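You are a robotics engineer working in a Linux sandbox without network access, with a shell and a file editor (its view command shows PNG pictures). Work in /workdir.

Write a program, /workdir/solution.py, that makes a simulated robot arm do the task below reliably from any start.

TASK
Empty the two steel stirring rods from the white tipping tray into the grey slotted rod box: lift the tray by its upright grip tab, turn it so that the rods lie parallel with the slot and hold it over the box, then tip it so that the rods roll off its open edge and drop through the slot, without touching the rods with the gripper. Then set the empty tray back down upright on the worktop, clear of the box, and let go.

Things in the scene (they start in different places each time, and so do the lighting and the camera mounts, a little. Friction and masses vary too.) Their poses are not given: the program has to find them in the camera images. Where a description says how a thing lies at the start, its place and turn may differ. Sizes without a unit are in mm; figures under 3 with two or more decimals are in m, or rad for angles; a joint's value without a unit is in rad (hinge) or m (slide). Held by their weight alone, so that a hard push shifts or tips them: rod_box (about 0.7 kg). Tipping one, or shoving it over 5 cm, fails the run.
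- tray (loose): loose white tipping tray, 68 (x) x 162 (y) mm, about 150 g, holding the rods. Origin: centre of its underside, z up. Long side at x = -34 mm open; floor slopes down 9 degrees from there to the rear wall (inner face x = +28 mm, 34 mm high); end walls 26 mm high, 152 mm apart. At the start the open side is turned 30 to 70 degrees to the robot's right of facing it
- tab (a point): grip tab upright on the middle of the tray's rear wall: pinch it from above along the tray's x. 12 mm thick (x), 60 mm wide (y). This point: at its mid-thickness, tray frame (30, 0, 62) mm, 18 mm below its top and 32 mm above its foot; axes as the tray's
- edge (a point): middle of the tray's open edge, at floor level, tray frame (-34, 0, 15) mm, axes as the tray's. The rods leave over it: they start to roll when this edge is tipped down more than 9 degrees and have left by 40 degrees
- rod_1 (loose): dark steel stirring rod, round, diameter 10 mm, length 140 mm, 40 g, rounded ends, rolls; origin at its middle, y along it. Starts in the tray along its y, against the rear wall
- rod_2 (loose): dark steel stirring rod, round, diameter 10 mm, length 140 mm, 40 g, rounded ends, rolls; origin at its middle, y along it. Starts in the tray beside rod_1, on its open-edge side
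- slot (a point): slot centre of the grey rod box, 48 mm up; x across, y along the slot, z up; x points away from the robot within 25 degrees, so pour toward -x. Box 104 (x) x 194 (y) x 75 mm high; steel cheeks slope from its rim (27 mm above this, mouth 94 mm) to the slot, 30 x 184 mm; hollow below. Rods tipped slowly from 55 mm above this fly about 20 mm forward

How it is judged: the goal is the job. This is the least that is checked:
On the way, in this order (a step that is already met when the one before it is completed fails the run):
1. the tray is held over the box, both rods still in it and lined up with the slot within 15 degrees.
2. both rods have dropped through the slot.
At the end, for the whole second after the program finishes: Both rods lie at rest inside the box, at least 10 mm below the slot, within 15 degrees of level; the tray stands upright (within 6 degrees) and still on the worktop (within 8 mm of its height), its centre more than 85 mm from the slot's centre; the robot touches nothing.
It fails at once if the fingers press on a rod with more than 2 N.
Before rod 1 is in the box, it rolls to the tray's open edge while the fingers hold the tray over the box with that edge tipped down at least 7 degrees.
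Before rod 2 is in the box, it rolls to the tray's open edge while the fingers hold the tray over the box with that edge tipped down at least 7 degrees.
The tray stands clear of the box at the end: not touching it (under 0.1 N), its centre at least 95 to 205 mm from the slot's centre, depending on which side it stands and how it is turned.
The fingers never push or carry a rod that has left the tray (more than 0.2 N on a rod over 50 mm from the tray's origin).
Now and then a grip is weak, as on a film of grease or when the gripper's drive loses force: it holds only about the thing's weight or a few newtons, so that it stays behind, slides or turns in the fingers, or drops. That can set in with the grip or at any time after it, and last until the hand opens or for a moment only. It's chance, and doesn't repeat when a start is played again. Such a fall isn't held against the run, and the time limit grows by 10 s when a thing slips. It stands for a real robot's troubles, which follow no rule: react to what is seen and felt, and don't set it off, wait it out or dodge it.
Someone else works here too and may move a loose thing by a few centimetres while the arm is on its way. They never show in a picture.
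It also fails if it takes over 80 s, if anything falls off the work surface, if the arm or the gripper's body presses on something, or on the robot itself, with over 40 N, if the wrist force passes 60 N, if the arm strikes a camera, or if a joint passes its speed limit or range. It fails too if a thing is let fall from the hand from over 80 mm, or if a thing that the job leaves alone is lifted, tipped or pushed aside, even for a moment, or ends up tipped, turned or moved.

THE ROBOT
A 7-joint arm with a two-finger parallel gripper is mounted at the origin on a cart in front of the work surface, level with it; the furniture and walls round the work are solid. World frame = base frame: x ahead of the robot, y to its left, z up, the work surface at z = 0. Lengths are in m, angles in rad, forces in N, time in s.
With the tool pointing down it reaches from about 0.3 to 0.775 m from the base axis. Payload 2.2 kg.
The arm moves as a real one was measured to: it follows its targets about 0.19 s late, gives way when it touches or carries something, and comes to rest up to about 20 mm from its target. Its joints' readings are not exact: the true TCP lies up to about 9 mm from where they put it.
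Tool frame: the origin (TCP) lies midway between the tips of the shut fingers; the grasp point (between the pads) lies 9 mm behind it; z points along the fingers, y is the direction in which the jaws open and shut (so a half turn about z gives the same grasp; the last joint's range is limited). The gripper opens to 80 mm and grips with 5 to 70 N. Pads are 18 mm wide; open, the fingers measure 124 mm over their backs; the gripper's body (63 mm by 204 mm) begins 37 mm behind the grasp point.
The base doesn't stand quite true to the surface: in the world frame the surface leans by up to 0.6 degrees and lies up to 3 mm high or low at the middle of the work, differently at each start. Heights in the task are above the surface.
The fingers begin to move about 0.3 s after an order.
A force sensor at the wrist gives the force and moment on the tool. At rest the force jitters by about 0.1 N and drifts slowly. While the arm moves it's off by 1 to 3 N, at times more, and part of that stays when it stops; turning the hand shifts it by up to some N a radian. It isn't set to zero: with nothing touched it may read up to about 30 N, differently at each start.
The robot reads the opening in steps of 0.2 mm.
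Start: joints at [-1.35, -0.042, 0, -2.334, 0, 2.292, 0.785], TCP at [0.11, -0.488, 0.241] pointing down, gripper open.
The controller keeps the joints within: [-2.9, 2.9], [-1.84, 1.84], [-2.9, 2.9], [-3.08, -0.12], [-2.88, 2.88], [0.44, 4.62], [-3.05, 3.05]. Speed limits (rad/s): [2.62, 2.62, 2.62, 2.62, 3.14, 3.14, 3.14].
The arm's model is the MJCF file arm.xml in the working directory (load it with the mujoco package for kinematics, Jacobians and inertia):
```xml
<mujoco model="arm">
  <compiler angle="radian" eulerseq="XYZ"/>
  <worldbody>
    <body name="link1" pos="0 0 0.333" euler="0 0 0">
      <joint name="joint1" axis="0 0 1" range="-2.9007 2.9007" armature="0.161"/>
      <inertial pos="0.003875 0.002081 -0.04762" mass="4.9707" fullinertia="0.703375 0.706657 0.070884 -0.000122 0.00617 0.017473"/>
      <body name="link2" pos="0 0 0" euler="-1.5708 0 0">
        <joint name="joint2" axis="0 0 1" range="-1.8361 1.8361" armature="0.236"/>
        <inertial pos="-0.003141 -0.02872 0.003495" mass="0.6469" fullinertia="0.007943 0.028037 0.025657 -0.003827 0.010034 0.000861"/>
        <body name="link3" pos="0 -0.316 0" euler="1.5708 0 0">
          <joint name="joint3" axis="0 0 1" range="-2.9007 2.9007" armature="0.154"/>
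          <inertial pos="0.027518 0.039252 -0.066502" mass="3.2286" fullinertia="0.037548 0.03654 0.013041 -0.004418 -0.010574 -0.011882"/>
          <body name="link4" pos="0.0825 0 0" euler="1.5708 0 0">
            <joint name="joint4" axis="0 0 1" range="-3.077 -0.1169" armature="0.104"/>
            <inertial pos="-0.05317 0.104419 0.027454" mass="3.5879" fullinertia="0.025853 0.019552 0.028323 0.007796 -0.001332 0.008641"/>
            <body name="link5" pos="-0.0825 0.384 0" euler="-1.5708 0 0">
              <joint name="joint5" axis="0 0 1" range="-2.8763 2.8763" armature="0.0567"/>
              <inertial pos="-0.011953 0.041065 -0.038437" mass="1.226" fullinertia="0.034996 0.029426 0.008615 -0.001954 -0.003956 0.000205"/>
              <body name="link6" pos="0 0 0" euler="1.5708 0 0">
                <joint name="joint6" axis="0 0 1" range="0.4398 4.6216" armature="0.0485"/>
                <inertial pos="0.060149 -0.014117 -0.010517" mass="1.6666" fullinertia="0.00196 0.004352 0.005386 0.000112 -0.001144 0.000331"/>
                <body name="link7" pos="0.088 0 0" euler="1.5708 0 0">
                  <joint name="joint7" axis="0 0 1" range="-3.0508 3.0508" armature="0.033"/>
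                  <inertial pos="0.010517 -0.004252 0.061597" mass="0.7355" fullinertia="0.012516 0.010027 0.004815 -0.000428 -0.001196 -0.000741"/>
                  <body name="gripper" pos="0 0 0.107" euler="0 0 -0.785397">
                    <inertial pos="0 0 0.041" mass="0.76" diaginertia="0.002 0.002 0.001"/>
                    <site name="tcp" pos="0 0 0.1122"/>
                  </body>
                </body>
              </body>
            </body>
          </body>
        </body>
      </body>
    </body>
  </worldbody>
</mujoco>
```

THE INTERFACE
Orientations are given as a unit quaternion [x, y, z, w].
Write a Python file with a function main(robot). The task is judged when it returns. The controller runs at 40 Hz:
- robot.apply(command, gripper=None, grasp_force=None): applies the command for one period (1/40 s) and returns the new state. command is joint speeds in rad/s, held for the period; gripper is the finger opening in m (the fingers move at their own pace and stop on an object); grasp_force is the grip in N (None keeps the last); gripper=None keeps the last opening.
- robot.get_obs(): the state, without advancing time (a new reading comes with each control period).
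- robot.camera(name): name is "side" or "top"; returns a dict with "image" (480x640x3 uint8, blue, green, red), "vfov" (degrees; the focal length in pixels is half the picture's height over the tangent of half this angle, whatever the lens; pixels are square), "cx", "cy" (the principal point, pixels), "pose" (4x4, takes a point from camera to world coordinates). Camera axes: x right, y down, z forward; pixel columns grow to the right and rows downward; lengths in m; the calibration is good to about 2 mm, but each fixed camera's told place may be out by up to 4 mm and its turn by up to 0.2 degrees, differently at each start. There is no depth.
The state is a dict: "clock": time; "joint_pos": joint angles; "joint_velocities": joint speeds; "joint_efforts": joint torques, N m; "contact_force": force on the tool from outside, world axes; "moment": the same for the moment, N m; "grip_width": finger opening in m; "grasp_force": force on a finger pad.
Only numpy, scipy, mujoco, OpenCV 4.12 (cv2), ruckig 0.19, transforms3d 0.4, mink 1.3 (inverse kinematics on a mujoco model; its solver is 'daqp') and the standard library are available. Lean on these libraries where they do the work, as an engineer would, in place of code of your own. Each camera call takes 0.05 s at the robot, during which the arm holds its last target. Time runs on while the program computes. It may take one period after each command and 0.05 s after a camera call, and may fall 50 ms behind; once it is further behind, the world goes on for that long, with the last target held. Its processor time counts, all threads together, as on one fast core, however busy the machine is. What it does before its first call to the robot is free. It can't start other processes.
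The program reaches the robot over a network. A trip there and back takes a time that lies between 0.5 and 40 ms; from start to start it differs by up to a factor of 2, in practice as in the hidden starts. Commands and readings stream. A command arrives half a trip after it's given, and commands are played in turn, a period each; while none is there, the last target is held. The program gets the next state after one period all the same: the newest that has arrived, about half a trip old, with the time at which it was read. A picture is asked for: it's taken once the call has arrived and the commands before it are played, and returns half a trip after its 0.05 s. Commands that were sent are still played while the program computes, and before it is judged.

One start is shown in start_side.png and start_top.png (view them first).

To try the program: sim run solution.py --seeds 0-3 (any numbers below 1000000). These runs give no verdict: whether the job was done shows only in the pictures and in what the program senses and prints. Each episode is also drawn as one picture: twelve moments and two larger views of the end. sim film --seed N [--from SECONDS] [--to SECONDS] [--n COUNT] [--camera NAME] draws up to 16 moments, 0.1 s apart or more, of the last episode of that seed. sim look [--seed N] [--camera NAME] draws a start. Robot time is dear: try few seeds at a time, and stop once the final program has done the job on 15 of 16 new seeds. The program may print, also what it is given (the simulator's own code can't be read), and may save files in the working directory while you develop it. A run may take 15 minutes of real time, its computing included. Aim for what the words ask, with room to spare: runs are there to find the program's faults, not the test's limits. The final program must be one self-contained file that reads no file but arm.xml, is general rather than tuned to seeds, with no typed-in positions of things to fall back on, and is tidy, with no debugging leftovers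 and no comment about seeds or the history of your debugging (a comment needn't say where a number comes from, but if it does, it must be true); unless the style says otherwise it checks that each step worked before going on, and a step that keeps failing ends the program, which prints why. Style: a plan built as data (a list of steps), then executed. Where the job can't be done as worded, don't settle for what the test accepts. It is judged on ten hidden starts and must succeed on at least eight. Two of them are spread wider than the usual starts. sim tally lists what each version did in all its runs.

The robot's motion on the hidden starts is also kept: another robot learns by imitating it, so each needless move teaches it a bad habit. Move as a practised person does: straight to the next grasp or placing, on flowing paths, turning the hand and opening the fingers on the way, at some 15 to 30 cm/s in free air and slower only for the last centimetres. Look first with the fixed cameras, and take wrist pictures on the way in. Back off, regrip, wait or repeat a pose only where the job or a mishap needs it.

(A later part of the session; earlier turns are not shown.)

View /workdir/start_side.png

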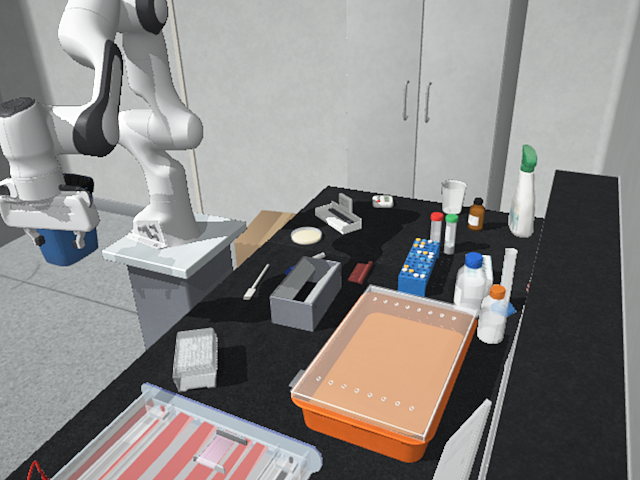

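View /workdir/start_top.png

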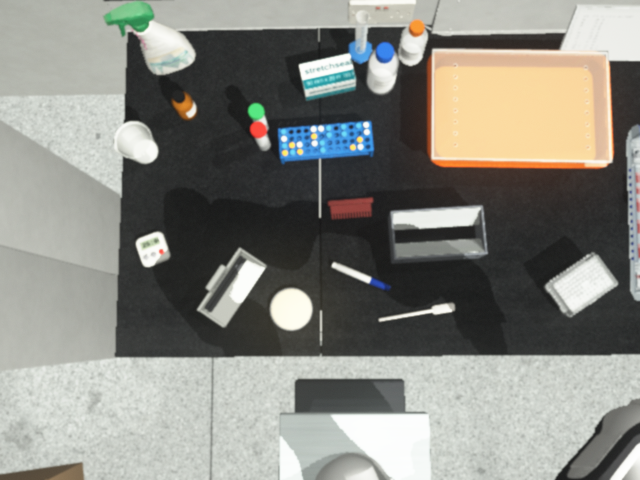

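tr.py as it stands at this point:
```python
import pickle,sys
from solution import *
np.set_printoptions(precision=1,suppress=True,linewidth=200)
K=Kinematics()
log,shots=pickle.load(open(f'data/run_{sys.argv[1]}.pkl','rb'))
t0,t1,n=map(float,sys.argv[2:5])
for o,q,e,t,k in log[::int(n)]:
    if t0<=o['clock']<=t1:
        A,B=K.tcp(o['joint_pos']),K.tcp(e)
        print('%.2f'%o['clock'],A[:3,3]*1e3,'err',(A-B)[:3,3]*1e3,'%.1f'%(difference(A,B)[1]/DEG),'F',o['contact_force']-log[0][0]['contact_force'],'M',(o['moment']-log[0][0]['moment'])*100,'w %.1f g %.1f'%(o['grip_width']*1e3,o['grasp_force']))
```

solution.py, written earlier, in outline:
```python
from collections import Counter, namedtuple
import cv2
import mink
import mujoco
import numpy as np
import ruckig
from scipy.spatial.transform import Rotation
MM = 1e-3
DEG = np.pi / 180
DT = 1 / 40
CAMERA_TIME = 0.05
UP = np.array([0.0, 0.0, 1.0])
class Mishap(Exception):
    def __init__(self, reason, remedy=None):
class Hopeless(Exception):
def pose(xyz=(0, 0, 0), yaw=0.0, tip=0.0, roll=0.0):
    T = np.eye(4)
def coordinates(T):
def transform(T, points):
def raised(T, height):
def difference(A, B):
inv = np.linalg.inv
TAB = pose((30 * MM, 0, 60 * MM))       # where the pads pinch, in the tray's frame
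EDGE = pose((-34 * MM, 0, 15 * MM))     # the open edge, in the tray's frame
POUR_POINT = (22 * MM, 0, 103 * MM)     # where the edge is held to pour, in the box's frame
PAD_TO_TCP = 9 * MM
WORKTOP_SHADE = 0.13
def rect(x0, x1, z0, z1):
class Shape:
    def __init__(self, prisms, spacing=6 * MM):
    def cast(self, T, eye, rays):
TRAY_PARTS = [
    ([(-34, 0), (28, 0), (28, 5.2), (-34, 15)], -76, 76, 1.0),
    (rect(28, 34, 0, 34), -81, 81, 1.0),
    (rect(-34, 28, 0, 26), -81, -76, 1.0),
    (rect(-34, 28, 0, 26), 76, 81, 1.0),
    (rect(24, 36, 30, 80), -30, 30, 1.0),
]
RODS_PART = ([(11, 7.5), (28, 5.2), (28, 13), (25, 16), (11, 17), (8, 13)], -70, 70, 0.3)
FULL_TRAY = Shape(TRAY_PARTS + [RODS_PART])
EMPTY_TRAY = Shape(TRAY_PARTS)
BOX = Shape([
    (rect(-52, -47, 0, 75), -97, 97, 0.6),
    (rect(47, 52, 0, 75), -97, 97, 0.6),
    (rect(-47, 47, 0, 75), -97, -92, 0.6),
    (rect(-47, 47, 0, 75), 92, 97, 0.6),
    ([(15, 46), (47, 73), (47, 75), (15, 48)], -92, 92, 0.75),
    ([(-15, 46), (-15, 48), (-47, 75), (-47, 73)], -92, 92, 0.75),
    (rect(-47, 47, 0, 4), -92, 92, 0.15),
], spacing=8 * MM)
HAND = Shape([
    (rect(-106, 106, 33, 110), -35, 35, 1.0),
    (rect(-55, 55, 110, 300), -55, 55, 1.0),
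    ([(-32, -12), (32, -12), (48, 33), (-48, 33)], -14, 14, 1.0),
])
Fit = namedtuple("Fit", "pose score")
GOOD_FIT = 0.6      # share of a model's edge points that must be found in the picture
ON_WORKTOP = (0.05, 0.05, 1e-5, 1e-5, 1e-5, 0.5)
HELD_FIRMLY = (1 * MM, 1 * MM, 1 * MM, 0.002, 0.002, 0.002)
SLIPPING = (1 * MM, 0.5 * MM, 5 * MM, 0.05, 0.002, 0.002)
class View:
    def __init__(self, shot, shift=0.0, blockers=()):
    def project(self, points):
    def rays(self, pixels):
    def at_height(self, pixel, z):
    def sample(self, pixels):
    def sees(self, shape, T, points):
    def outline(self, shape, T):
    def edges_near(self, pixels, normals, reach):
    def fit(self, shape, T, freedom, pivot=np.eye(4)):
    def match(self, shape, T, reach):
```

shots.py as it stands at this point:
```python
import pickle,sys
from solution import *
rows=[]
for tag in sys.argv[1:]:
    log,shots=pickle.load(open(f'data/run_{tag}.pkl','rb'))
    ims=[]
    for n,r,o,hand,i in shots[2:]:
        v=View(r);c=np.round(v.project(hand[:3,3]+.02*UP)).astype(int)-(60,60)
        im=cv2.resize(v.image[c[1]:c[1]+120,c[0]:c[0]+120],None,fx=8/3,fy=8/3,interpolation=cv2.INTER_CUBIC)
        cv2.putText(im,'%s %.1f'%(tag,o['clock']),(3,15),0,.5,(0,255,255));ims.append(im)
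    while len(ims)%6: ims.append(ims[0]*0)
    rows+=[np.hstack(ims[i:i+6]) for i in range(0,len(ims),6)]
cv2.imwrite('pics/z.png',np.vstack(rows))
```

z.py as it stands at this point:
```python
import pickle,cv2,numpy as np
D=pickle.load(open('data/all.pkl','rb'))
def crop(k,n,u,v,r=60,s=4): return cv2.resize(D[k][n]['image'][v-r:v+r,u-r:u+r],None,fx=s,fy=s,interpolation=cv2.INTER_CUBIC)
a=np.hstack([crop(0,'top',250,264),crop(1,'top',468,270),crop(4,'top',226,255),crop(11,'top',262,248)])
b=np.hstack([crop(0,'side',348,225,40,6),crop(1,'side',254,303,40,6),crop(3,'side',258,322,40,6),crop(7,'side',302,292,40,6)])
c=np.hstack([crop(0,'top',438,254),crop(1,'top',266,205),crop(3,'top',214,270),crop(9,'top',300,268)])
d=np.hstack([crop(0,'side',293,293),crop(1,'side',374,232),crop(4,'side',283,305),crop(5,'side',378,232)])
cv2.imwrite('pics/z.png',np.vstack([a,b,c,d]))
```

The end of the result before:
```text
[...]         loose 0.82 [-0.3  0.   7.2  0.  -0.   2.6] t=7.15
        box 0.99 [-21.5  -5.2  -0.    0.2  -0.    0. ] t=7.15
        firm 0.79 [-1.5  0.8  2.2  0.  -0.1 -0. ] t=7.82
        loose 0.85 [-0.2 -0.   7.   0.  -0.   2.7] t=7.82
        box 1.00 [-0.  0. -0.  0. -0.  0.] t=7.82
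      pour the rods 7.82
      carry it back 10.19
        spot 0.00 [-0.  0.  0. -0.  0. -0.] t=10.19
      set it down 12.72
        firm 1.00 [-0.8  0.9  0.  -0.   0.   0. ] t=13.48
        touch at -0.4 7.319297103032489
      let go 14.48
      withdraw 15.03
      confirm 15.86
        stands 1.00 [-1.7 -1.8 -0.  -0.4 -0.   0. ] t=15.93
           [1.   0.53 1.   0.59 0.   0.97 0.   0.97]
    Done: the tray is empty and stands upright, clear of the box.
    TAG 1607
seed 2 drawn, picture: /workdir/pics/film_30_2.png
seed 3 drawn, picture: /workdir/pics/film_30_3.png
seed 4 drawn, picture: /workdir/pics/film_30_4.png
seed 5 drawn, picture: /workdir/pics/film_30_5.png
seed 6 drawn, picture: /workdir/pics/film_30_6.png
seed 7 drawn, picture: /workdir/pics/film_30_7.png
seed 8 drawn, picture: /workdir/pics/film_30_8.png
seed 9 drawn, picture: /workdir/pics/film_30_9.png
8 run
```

```bash
cd /workdir; sim film --seed 7 --from 8.9 --to 10.4 --n 16 --camera side; python tr.py 1555 2.8 15.5 4; cat > ends.py <<'E'
import pickle,sys
from solution import *
ims=[]
for tag in sys.argv[1:]:
    log,shots=pickle.load(open(f'data/run_{tag}.pkl','rb'))
    top=[s for s in shots if s[0]=='top'][-1][1]['image'][150:360,110:540]
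    im=cv2.resize(((top/255)**.55*255).astype(np.uint8),None,fx=2.2,fy=2.2,interpolation=cv2.INTER_CUBIC)
    cv2.putText(im,tag,(3,15),0,.5,(0,255,255));ims.append(im)
if len(ims)%2: ims.append(ims[0]*0)
cv2.imwrite('pics/z.png',np.vstack([np.hstack(ims[i:i+2]) for i in range(0,len(ims),2)]))
E
python ends.py 1548 1549 1554 1555 1582 1585 1588 1607
```

View /workdir/pics/z.png

```text
picture: /workdir/pics/part_0_7.png
2.85 [ 484.9 -188.2  135.1] err [ 3.4  5.3 -1.2] 1.9 F [ 0.4 -0.8  0. ] M [  4.9 -23.2 146. ] w 56.1 g 0.0
2.95 [ 497.2 -166.1  130.2] err [ 3.1  5.4 -1.2] 1.9 F [ 1.4 -1.1  0.7] M [  6.4 -22.5 143.4] w 56.1 g 0.0
3.05 [ 508.4 -144.   125.4] err [ 2.7  5.4 -1.2] 1.9 F [ 0.7 -1.1 -0.9] M [  7.8 -22.  139.5] w 56.1 g 0.0
3.15 [ 518.5 -122.2  120.7] err [ 2.3  5.3 -1.1] 1.9 F [ 0.  -1.9  0.3] M [ 10.7 -22.8 133.8] w 56.1 g 0.0
3.25 [ 527.  -101.7  116.2] err [ 1.8  4.9 -1. ] 1.8 F [0.5 0.  1.6] M [ 14.6 -21.3 128. ] w 56.1 g 0.0
3.35 [533.6 -84.6 112.3] err [ 1.2  3.9 -0.8] 1.4 F [1.3 0.3 0.6] M [ 16.9 -20.8 123. ] w 56.1 g 0.0
3.52 [539.8 -66.7 108.1] err [ 1.2  4.7 -1.1] 1.5 F [ 0.8  0.4 -0.2] M [ 18.1 -19.1 116.8] w 56.1 g 0.0
3.62 [541.2 -63.1 106.9] err [ 0.5  2.3 -0.8] 0.9 F [ 0.1 -0.2  0.1] M [ 13.5 -18.2 114.4] w 56.1 g 0.0
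3.72 [541.8 -62.2 105.3] err [-0.6 -1.5 -0.2] 0.2 F [ 0.8 -0.5  0.4] M [ 11.1 -17.9 113.6] w 56.1 g 0.0
3.82 [542.1 -62.1 100.8] err [-1.  -3.  -0.5] 0.8 F [ 0.5 -0.9 -0. ] M [  8.6 -17.4 112.6] w 56.1 g 0.0
3.92 [542.4 -61.7  92.9] err [-1.1 -2.8 -1.3] 0.9 F [ 0.6 -1.  -0.2] M [  9.2 -18.4 112. ] w 56.1 g 0.0
4.02 [542.9 -61.3  83.3] err [-0.9 -1.9 -2.1] 0.9 F [ 1.3 -0.3  0.1] M [ 10.8 -16.2 112.1] w 56.1 g 0.0
4.12 [543.5 -61.2  73.3] err [-0.7 -1.3 -2.6] 0.7 F [ 0.3 -0.3  0.1] M [  8.6 -16.6 112.5] w 56.1 g 0.0
4.22 [544.1 -61.3  63.9] err [-0.3 -0.8 -2.7] 0.5 F [ 1.1 -0.7  0.3] M [ 10.3 -17.6 112.8] w 56.1 g 0.0
4.32 [544.6 -61.4  56.6] err [ 0.  -0.3 -2.1] 0.3 F [ 0.3 -0.9 -0.3] M [ 10.2 -17.9 111.9] w 56.1 g 0.0
4.47 [545.2 -61.4  52.1] err [ 0.5  0.1 -0.5] 0.1 F [ 0.5 -0.1  0. ] M [ 10.6 -16.9 112.3] w 56.1 g 0.0
4.58 [545.5 -61.5  52. ] err [0.8 0.1 0.1] 0.1 F [ 0.6 -0.6  0.5] M [  9.  -17.9 111.5] w 56.1 g 0.0
4.67 [545.7 -61.5  52.1] err [0.9 0.1 0.8] 0.1 F [ 0.6 -0.7  0.3] M [  9.  -17.4 111.9] w 56.1 g 0.0
4.78 [545.6 -61.5  52. ] err [0.9 0.1 0.9] 0.1 F [ 0.3 -0.7  0.3] M [  9.9 -18.  111.5] w 55.7 g 0.0
4.88 [545.5 -61.4  51.7] err [0.8 0.1 0.7] 0.0 F [ 0.3 -0.9  0.1] M [  9.2 -16.7 111.6] w 48.4 g 0.0
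4.97 [545.4 -61.5  51.3] err [0.7 0.1 0.3] 0.0 F [ 0.3 -0.5 -0.1] M [  9.7 -16.3 111.2] w 38.6 g 0.0
5.08 [545.3 -61.4  51. ] err [ 0.6  0.2 -0. ] 0.0 F [ 0.5 -0.4  0.1] M [  9.7 -17.8 110.5] w 28.6 g 0.0
5.17 [545.3 -61.4  50.7] err [ 0.6  0.2 -0.3] 0.1 F [ 0.6 -0.5  0.3] M [  9.7 -17.4 111.7] w 18.6 g 0.0
5.33 [545.3 -61.5  50.6] err [ 0.6  0.1 -0.4] 0.1 F [ 0.1 -0.7  0.3] M [  8.9 -12.3 109.6] w 11.7 g 44.8
5.43 [545.3 -61.5  50.6] err [ 0.6  0.1 -0.4] 0.1 F [ 0.2 -0.5  0.9] M [ 12.7 -10.1 109.9] w 11.7 g 44.8
5.53 [545.4 -61.5  50.7] err [ 0.6  0.1 -0.6] 0.1 F [ 0.7 -0.8 -1.5] M [  6.  -20.9 110.7] w 11.7 g 44.8
5.63 [546.  -61.5  52.1] err [ 1.2  0.  -1.9] 0.2 F [ 0.2 -0.9 -3.3] M [ 10.3 -20.5 110.6] w 11.7 g 44.8
5.73 [546.5 -61.6  58.9] err [ 1.7 -0.  -2.6] 0.3 F [ 0.9 -0.2 -3.2] M [  9.7 -20.9 110.7] w 11.7 g 44.8
5.83 [546.1 -61.6  72.5] err [ 1.3  0.1 -2. ] 0.2 F [ 0.3 -1.  -2.1] M [ 11.8 -19.5 110.7] w 11.7 g 44.8
5.93 [545.7 -61.5  90.5] err [ 0.8  0.1 -0.2] 0.1 F [-0.2 -0.7 -2. ] M [ 13.  -20.  111.4] w 11.7 g 44.8
6.03 [545.3 -61.4 110.1] err [0.3 0.2 2.2] 0.1 F [ 0.8 -1.1 -2.6] M [ 12.2 -21.9 111.4] w 11.7 g 44.8
6.20 [544.2 -61.3 139.2] err [-0.7  0.4  4.5] 0.1 F [-0.  -1.1 -1.1] M [ 10.4 -19.8 111.2] w 11.7 g 44.8
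6.30 [543.8 -61.2 149. ] err [-1.2  0.4  8.9] 0.1 F [-0.1 -0.7 -1.1] M [ 11.1 -20.3 110.7] w 11.7 g 44.8
6.40 [543.5 -61.1 151.9] err [-1.5  0.3  4.5] 0.1 F [ 0.5 -0.8 -1.6] M [  9.1 -19.7 110.9] w 11.7 g 44.8
6.50 [543.4 -59.3 151.8] err [-2.3  0.6  0.7] 0.1 F [ 1.1 -1.7 -2.4] M [  0.5 -19.9 113.9] w 11.7 g 44.8
6.60 [545.  -53.  151.8] err [-3.4  2.1 -0.5] 0.2 F [-0.2 -1.1 -2.5] M [  0.7 -12.  113.6] w 11.7 g 44.8
6.70 [550.6 -42.  151.9] err [-2.8  4.2 -0.9] 0.5 F [-0.4 -0.7 -1. ] M [  1.5 -12.6 116.1] w 11.7 g 44.8
6.80 [559.7 -26.7 151.7] err [-1.1  6.1 -1.2] 0.9 F [-0.5 -1.7 -2.4] M [  0.4 -16.6 117.9] w 11.7 g 44.8
6.90 [570.9  -8.5 151.5] err [ 0.8  7.4 -1.4] 1.1 F [ 0.6 -0.6 -3.5] M [  6.8 -20.1 122.1] w 11.7 g 44.8
7.00 [582.5  10.7 151.4] err [ 2.2  7.8 -1.6] 1.2 F [ 1.4 -0.5 -2.3] M [  8.9 -23.4 124.3] w 11.7 g 44.8
7.10 [593.8  29.5 151.5] err [ 3.2  7.2 -1.4] 1.2 F [-0.3 -1.  -2.2] M [  9.  -24.6 128.6] w 11.7 g 44.8
7.20 [604.5  48.2 151.9] err [ 3.8  6.3 -1. ] 1.2 F [-0.6  0.1 -1.8] M [  6.3 -23.3 130.9] w 11.7 g 44.8
7.30 [614.7  67.2 152.5] err [ 3.9  5.7 -0.4] 1.1 F [ 0.2 -1.2 -1.6] M [  6.3 -25.1 133.5] w 11.7 g 44.8
7.40 [624.5  86.1 153.1] err [3.9 5.1 0.2] 1.1 F [ 0.8 -2.6 -1.4] M [  4.5 -25.1 136.3] w 11.7 g 44.8
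7.50 [633.9 104.9 153.6] err [3.7 4.3 0.7] 1.0 F [ 1.8 -1.2 -1.9] M [  5.1 -27.  139.2] w 11.7 g 44.8
7.60 [643.  123.9 154. ] err [3.4 3.8 1.2] 0.9 F [ 0.3 -1.2 -2.5] M [  4.8 -25.5 141. ] w 11.7 g 44.8
7.70 [651.7 142.9 154.2] err [3.1 3.6 1.4] 0.8 F [ 0.6 -1.3 -2.2] M [  7.4 -27.7 143. ] w 11.7 g 44.8
7.80 [659.5 160.6 154.2] err [2.6 3.2 1.4] 0.7 F [ 0.8 -0.1 -1.4] M [ 11.2 -28.7 143.7] w 11.7 g 44.8
7.90 [665.4 175.2 153.9] err [1.8 2.7 1.2] 0.5 F [ 1.6  0.4 -2.1] M [ 11.5 -29.6 145. ] w 11.7 g 44.8
8.00 [669.3 185.3 153.5] err [1.1 1.9 0.8] 0.4 F [ 1.   0.2 -2.6] M [ 14.  -30.5 145.5] w 11.7 g 44.8
8.17 [672.2 192.3 152.7] err [0.2 0.1 0.1] 0.4 F [ 0.2 -0.4 -2.1] M [  7.9 -26.5 146.3] w 11.7 g 44.8
8.27 [672.7 192.7 152.6] err [ 0.5 -0.3 -0.1] 0.3 F [ 0.2 -0.7 -2.3] M [  3.7 -26.6 147. ] w 11.7 g 44.8
8.37 [672.9 192.5 152.6] err [ 0.3 -1.5 -0.2] 0.4 F [ 0.2 -0.9 -2.2] M [ -0.8 -26.3 147. ] w 11.7 g 44.8
8.47 [672.8 193.2 152.7] err [ 0.3 -1.3 -0.3] 0.4 F [ 0.6 -0.7 -2.2] M [  0.5 -24.3 147. ] w 11.7 g 44.8
8.57 [673.1 194.5 153.1] err [ 1.1 -0.2 -0.6] 0.2 F [ 1.1 -0.6 -2.4] M [  2.3 -24.4 145. ] w 11.7 g 44.8
8.67 [672.6 195.5 154.1] err [ 1.7  0.7 -0.8] 0.1 F [ 1.1 -0.6 -2.4] M [  0.7 -16.8 141. ] w 11.7 g 44.8
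8.77 [671.2 196.4 155.6] err [ 1.6  1.3 -0.8] 0.4 F [ 1.  -0.4 -2.2] M [  1.   -6.2 136.5] w 11.7 g 44.8
8.87 [669.1 196.9 157.5] err [ 1.2  1.5 -0.5] 0.5 F [ 0.5 -0.8 -1.9] M [  0.    2.3 132. ] w 11.7 g 44.8
8.97 [666.6 197.1 159.4] err [ 0.5  1.3 -0.2] 0.6 F [ 0.1 -0.6 -1.9] M [  0.2  13.1 124.9] w 11.7 g 44.8
9.07 [663.9 196.9 161.1] err [-0.3  0.8  0.1] 0.6 F [-0.2 -0.8 -2.1] M [  1.2  20.2 119.6] w 11.7 g 44.8
9.17 [661.2 196.6 162.6] err [-1.1  0.2  0.2] 0.6 F [-0.2 -0.4 -1.3] M [  1.2  29.3 116.1] w 11.7 g 44.8
9.27 [658.6 196.4 163.9] err [-1.6 -0.4  0.2] 0.6 F [-0.  -0.6 -1.9] M [  1.7  38.7 109.7] w 11.7 g 44.8
9.37 [656.  196.4 165.1] err [-2.  -0.7  0.1] 0.5 F [-0.1 -0.2 -1.9] M [  2.1  47.4 104.5] w 11.7 g 44.8
9.47 [653.7 196.6 166. ] err [-2.1 -0.8 -0.1] 0.5 F [ 0.1 -0.2 -2.4] M [ 7.1 47.2 98.9] w 11.7 g 45.0
9.57 [651.5 197.1 167.3] err [-1.9 -0.8  0.1] 0.6 F [-0.1 -0.7 -1.3] M [ 4.9 60.4 93.4] w 11.7 g 45.0
9.67 [649.4 197.7 168.6] err [-1.7 -0.6  0.5] 0.6 F [ 0.1 -1.  -0.8] M [ 6.5 67.9 88.5] w 11.7 g 45.0
9.77 [646.9 198.2 169.6] err [-1.7 -0.5  0.7] 0.6 F [ 0.1 -1.3 -1.2] M [ 7.  75.7 83.5] w 11.7 g 45.0
9.87 [643.6 198.5 170.7] err [-2.4 -0.6  1.2] 0.6 F [-0.4 -0.3 -0.9] M [10.  84.1 77.2] w 11.7 g 45.0
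9.97 [640.7 198.6 170.7] err [-2.6 -0.9  0.9] 0.6 F [-0.6 -0.7 -1.4] M [11.4 92.1 70.6] w 11.7 g 45.0
10.07 [638.1 198.6 169.3] err [-2.5 -1.3 -0.6] 0.5 F [-0.5 -0.7 -0.9] M [ 12.9 100.1  66. ] w 11.7 g 45.0
10.17 [635.8 198.9 167.5] err [-2.2 -1.5 -2.6] 0.4 F [-0.9 -0.6 -1.5] M [ 14.9 108.5  60.4] w 11.7 g 45.0
10.27 [634.6 199.6 167. ] err [-1.6 -1.1 -3.5] 0.3 F [-0.9 -0.8 -2.5] M [ 16.4 114.5  57.6] w 11.7 g 45.0
10.37 [634.3 201.  168.2] err [-0.8 -0.  -2.9] 0.2 F [-0.8 -0.8 -1.9] M [ 17.4 115.6  56.5] w 11.7 g 45.0
10.47 [634.4 202.3 170.2] err [-0.2  1.1 -1.2] 0.1 F [-0.5 -0.2 -1.8] M [ 20.2 116.1  56.6] w 11.7 g 45.0
10.57 [634.6 202.9 171.7] err [0.1 1.6 0.1] 0.1 F [-0.6 -0.4 -0.9] M [ 18.8 111.5  56.5] w 11.7 g 45.0
10.67 [634.6 202.7 171.6] err [-0.   1.5  0. ] 0.1 F [-0.5 -0.6 -1.8] M [ 14.6 110.5  52.5] w 11.7 g 45.0
10.77 [634.5 203.  170.3] err [-0.9  1.9 -1. ] 0.2 F [-0.6 -0.2 -1.7] M [ 16.9 114.1  57.5] w 11.7 g 45.0
10.87 [635.9 201.9 167.7] err [-1.3  1.3 -2.8] 0.5 F [-1.  -0.5 -2. ] M [ 15.6 108.1  63.2] w 11.7 g 45.0
10.97 [639.  199.  165.4] err [-0.9  0.1 -3.7] 0.8 F [-0.4  0.4 -1.4] M [18.3 97.9 71.2] w 11.7 g 45.0
11.07 [642.1 192.9 164.6] err [ 0.1 -1.5 -3.5] 1.1 F [ 0.5  1.1 -1.3] M [18.1 83.6 81.4] w 11.7 g 45.0
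11.17 [643.6 181.4 165. ] err [ 1.1 -3.4 -2.1] 1.4 F [ 0.5  0.6 -1.8] M [13.6 69.1 87. ] w 11.7 g 45.0
11.27 [643.  164.9 166.6] err [ 2.3 -5.4  0.4] 1.6 F [-0.   1.1 -2.1] M [ 4.  60.4 90.3] w 11.7 g 45.0
11.37 [640.3 145.6 168.5] err [ 3.5 -7.   3.3] 1.7 F [-0.  -0.2 -1.5] M [ 0.2 44.7 96.4] w 11.7 g 45.0
11.47 [634.4 124.3 168.9] err [ 3.  -8.   5.2] 1.8 F [-0.4 -0.3 -0.3] M [ -2.8  34.2 101.5] w 11.7 g 45.0
11.57 [625.9 101.5 167.6] err [ 1.3 -8.4  5.7] 2.0 F [ 0.9 -0.9 -1.3] M [ -7.2  22.2 106.9] w 11.7 g 45.0
11.67 [615.5  78.8 164.5] err [-1.4 -8.1  4.8] 2.0 F [ 0.9 -0.3 -0.2] M [ -7.8  10.9 112.2] w 11.7 g 45.0
11.77 [604.5  56.7 160.7] err [-3.8 -7.3  3.4] 2.0 F [-0.3 -1.2 -1.5] M [ -1.6   2.4 117.9] w 11.7 g 45.0
11.87 [594.8  34.9 157.8] err [-3.6 -6.1  2.6] 1.8 F [ 1.  -1.7 -0.6] M [  4.9 -11.6 120.9] w 11.7 g 45.0
11.97 [584.9  12.5 155.5] err [-2.7 -5.2  1.6] 1.5 F [ 0.4 -0.5 -0.9] M [  5.9 -18.7 122.4] w 11.7 g 45.0
12.07 [573.3 -10.2 153.3] err [-2.7 -4.8  0.2] 1.2 F [ 0.6 -0.3 -1.7] M [  4.5 -21.5 119.6] w 11.7 g 45.0
12.17 [561.3 -31.  151.8] err [-3.7 -4.7 -0.9] 1.0 F [ 0.4 -1.5 -0.5] M [  0.3 -16.8 118.9] w 11.7 g 45.0
12.27 [552.1 -46.8 149.3] err [-3.9 -4.2 -1.6] 0.7 F [ 0.9 -0.9  0.3] M [ -3.3 -13.3 116.7] w 11.7 g 45.0
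12.37 [546.8 -55.7 142.5] err [-3.3 -2.4 -2.1] 0.4 F [ 0.7 -2.1 -0.1] M [ -0.8 -14.  114.8] w 11.7 g 45.0
12.47 [544.5 -58.5 130.5] err [-2.7  0.  -2.4] 0.4 F [ 0.9 -0.6 -0.8] M [  6.4 -15.2 112.8] w 11.7 g 45.0
12.57 [544.3 -58.6 114.9] err [-1.8  2.  -3. ] 0.5 F [ 0.7 -0.7 -1.7] M [ 10.6 -17.3 112.3] w 11.7 g 45.0
12.67 [544.4 -58.7  99.1] err [-1.4  2.5 -3.5] 0.5 F [ 0.6 -1.6 -2.3] M [ 10.3 -21.4 113.3] w 11.7 g 45.0
12.82 [543.4 -59.8  83.7] err [-2.1  1.6 -4.8] 0.4 F [ 0.6 -0.7 -2.5] M [  8.8 -17.  111.3] w 11.7 g 45.0
12.93 [543.3 -60.4  81.5] err [-2.1  1.1 -2.8] 0.4 F [ 0.6 -0.7 -1.4] M [ 10.  -18.2 112.7] w 11.7 g 45.0
13.03 [544.1 -60.9  81.1] err [-1.2  0.6  0.3] 0.3 F [ 0.1 -0.5 -0.9] M [ 11.1 -18.3 110.9] w 11.7 g 45.0
13.12 [545.2 -61.3  78.3] err [-0.2  0.1  1.6] 0.2 F [ 0.4 -0.3 -1.4] M [ 10.4 -19.  111.7] w 11.7 g 45.0
13.22 [546.  -61.7  72.9] err [ 0.7 -0.2  1.5] 0.2 F [ 0.3 -0.4 -1.7] M [ 10.7 -19.6 111.3] w 11.7 g 45.0
13.32 [546.6 -61.7  66.4] err [ 1.2 -0.3  0.6] 0.1 F [ 0.7 -0.4 -2. ] M [ 10.7 -20.  111.5] w 11.7 g 45.0
13.43 [546.8 -61.7  60.4] err [ 1.5 -0.2 -0.5] 0.0 F [ 0.8 -0.9 -1.4] M [  9.4 -18.8 111.1] w 11.7 g 45.0
13.53 [546.9 -61.5  55.7] err [ 1.5 -0.1 -1.4] 0.1 F [ 0.4 -0.8 -1.3] M [ 11.7 -19.7 111.6] w 11.7 g 45.0
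13.62 [546.8 -61.4  52. ] err [ 1.4  0.1 -1.9] 0.1 F [ 0.5 -0.7 -1.5] M [ 10.1 -20.9 111.6] w 11.7 g 45.0
13.72 [547.4 -61.4  50.6] err [ 2.   0.1 -0.2] 0.2 F [ 0.1 -0.3  1.1] M [  6.4   7.3 108. ] w 11.7 g 45.0
13.82 [547.5 -61.4  50.6] err [2.2 0.1 2.4] 0.2 F [-0.2 -0.1  1.4] M [  8.9  14.4 106.9] w 11.7 g 45.0
13.93 [547.5 -61.4  50.6] err [2.2 0.1 3.2] 0.2 F [-0.2 -0.1  1.6] M [  9.7  14.8 108. ] w 11.7 g 45.0
14.03 [547.5 -61.4  50.6] err [2.2 0.1 2.6] 0.2 F [ 0.2 -0.7 -0.2] M [ 10.5 -11.5 111.1] w 13.4 g 0.0
14.12 [547.5 -61.4  50.6] err [2.2 0.1 1.7] 0.2 F [ 0.2 -0.7  0. ] M [ 10.9 -15.3 110.7] w 21.7 g 0.0
14.22 [547.5 -61.4  50.6] err [2.2 0.1 1.3] 0.2 F [ 0.5 -0.6  0.2] M [ 10.6 -17.  111.9] w 31.7 g 0.0
14.32 [547.5 -61.4  50.6] err [2.2 0.1 1.2] 0.2 F [ 0.5 -0.8 -0. ] M [ 10.8 -17.2 111.1] w 41.7 g 0.0
14.43 [547.5 -61.4  50.6] err [2.2 0.1 1. ] 0.2 F [ 0.7 -0.6  0. ] M [ 10.6 -18.6 112.1] w 51.6 g 0.0
14.53 [547.6 -61.4  51.9] err [2.3 0.  0.6] 0.3 F [ 0.6 -0.6 -0.5] M [  9.8 -16.9 109.6] w 55.5 g 0.0
14.62 [547.4 -61.6  57.9] err [ 2.1 -0.1  0.5] 0.5 F [ 1.  -0.6 -0.7] M [ 11.  -18.7 110.5] w 55.9 g 0.0
14.72 [546.4 -61.9  69.6] err [ 0.9 -0.4  0.8] 0.6 F [1.1 0.2 0.2] M [ 10.3 -15.  109.8] w 56.1 g 0.0
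14.82 [545.5 -62.   84.8] err [-0.  -0.5  1.6] 0.4 F [ 0.4 -1.1  0.2] M [ 10.3 -16.5 110.7] w 56.1 g 0.0
14.93 [544.8 -62.2  99.6] err [-0.7 -0.6  2.2] 0.4 F [ 1.  -1.3  0.7] M [ 10.1 -16.9 110.6] w 56.1 g 0.0
15.03 [544.2 -62.1 109.9] err [-1.3 -0.6  2.1] 0.3 F [ 0.8 -0.1  1.2] M [  9.4 -18.1 111.2] w 56.1 g 0.0
```

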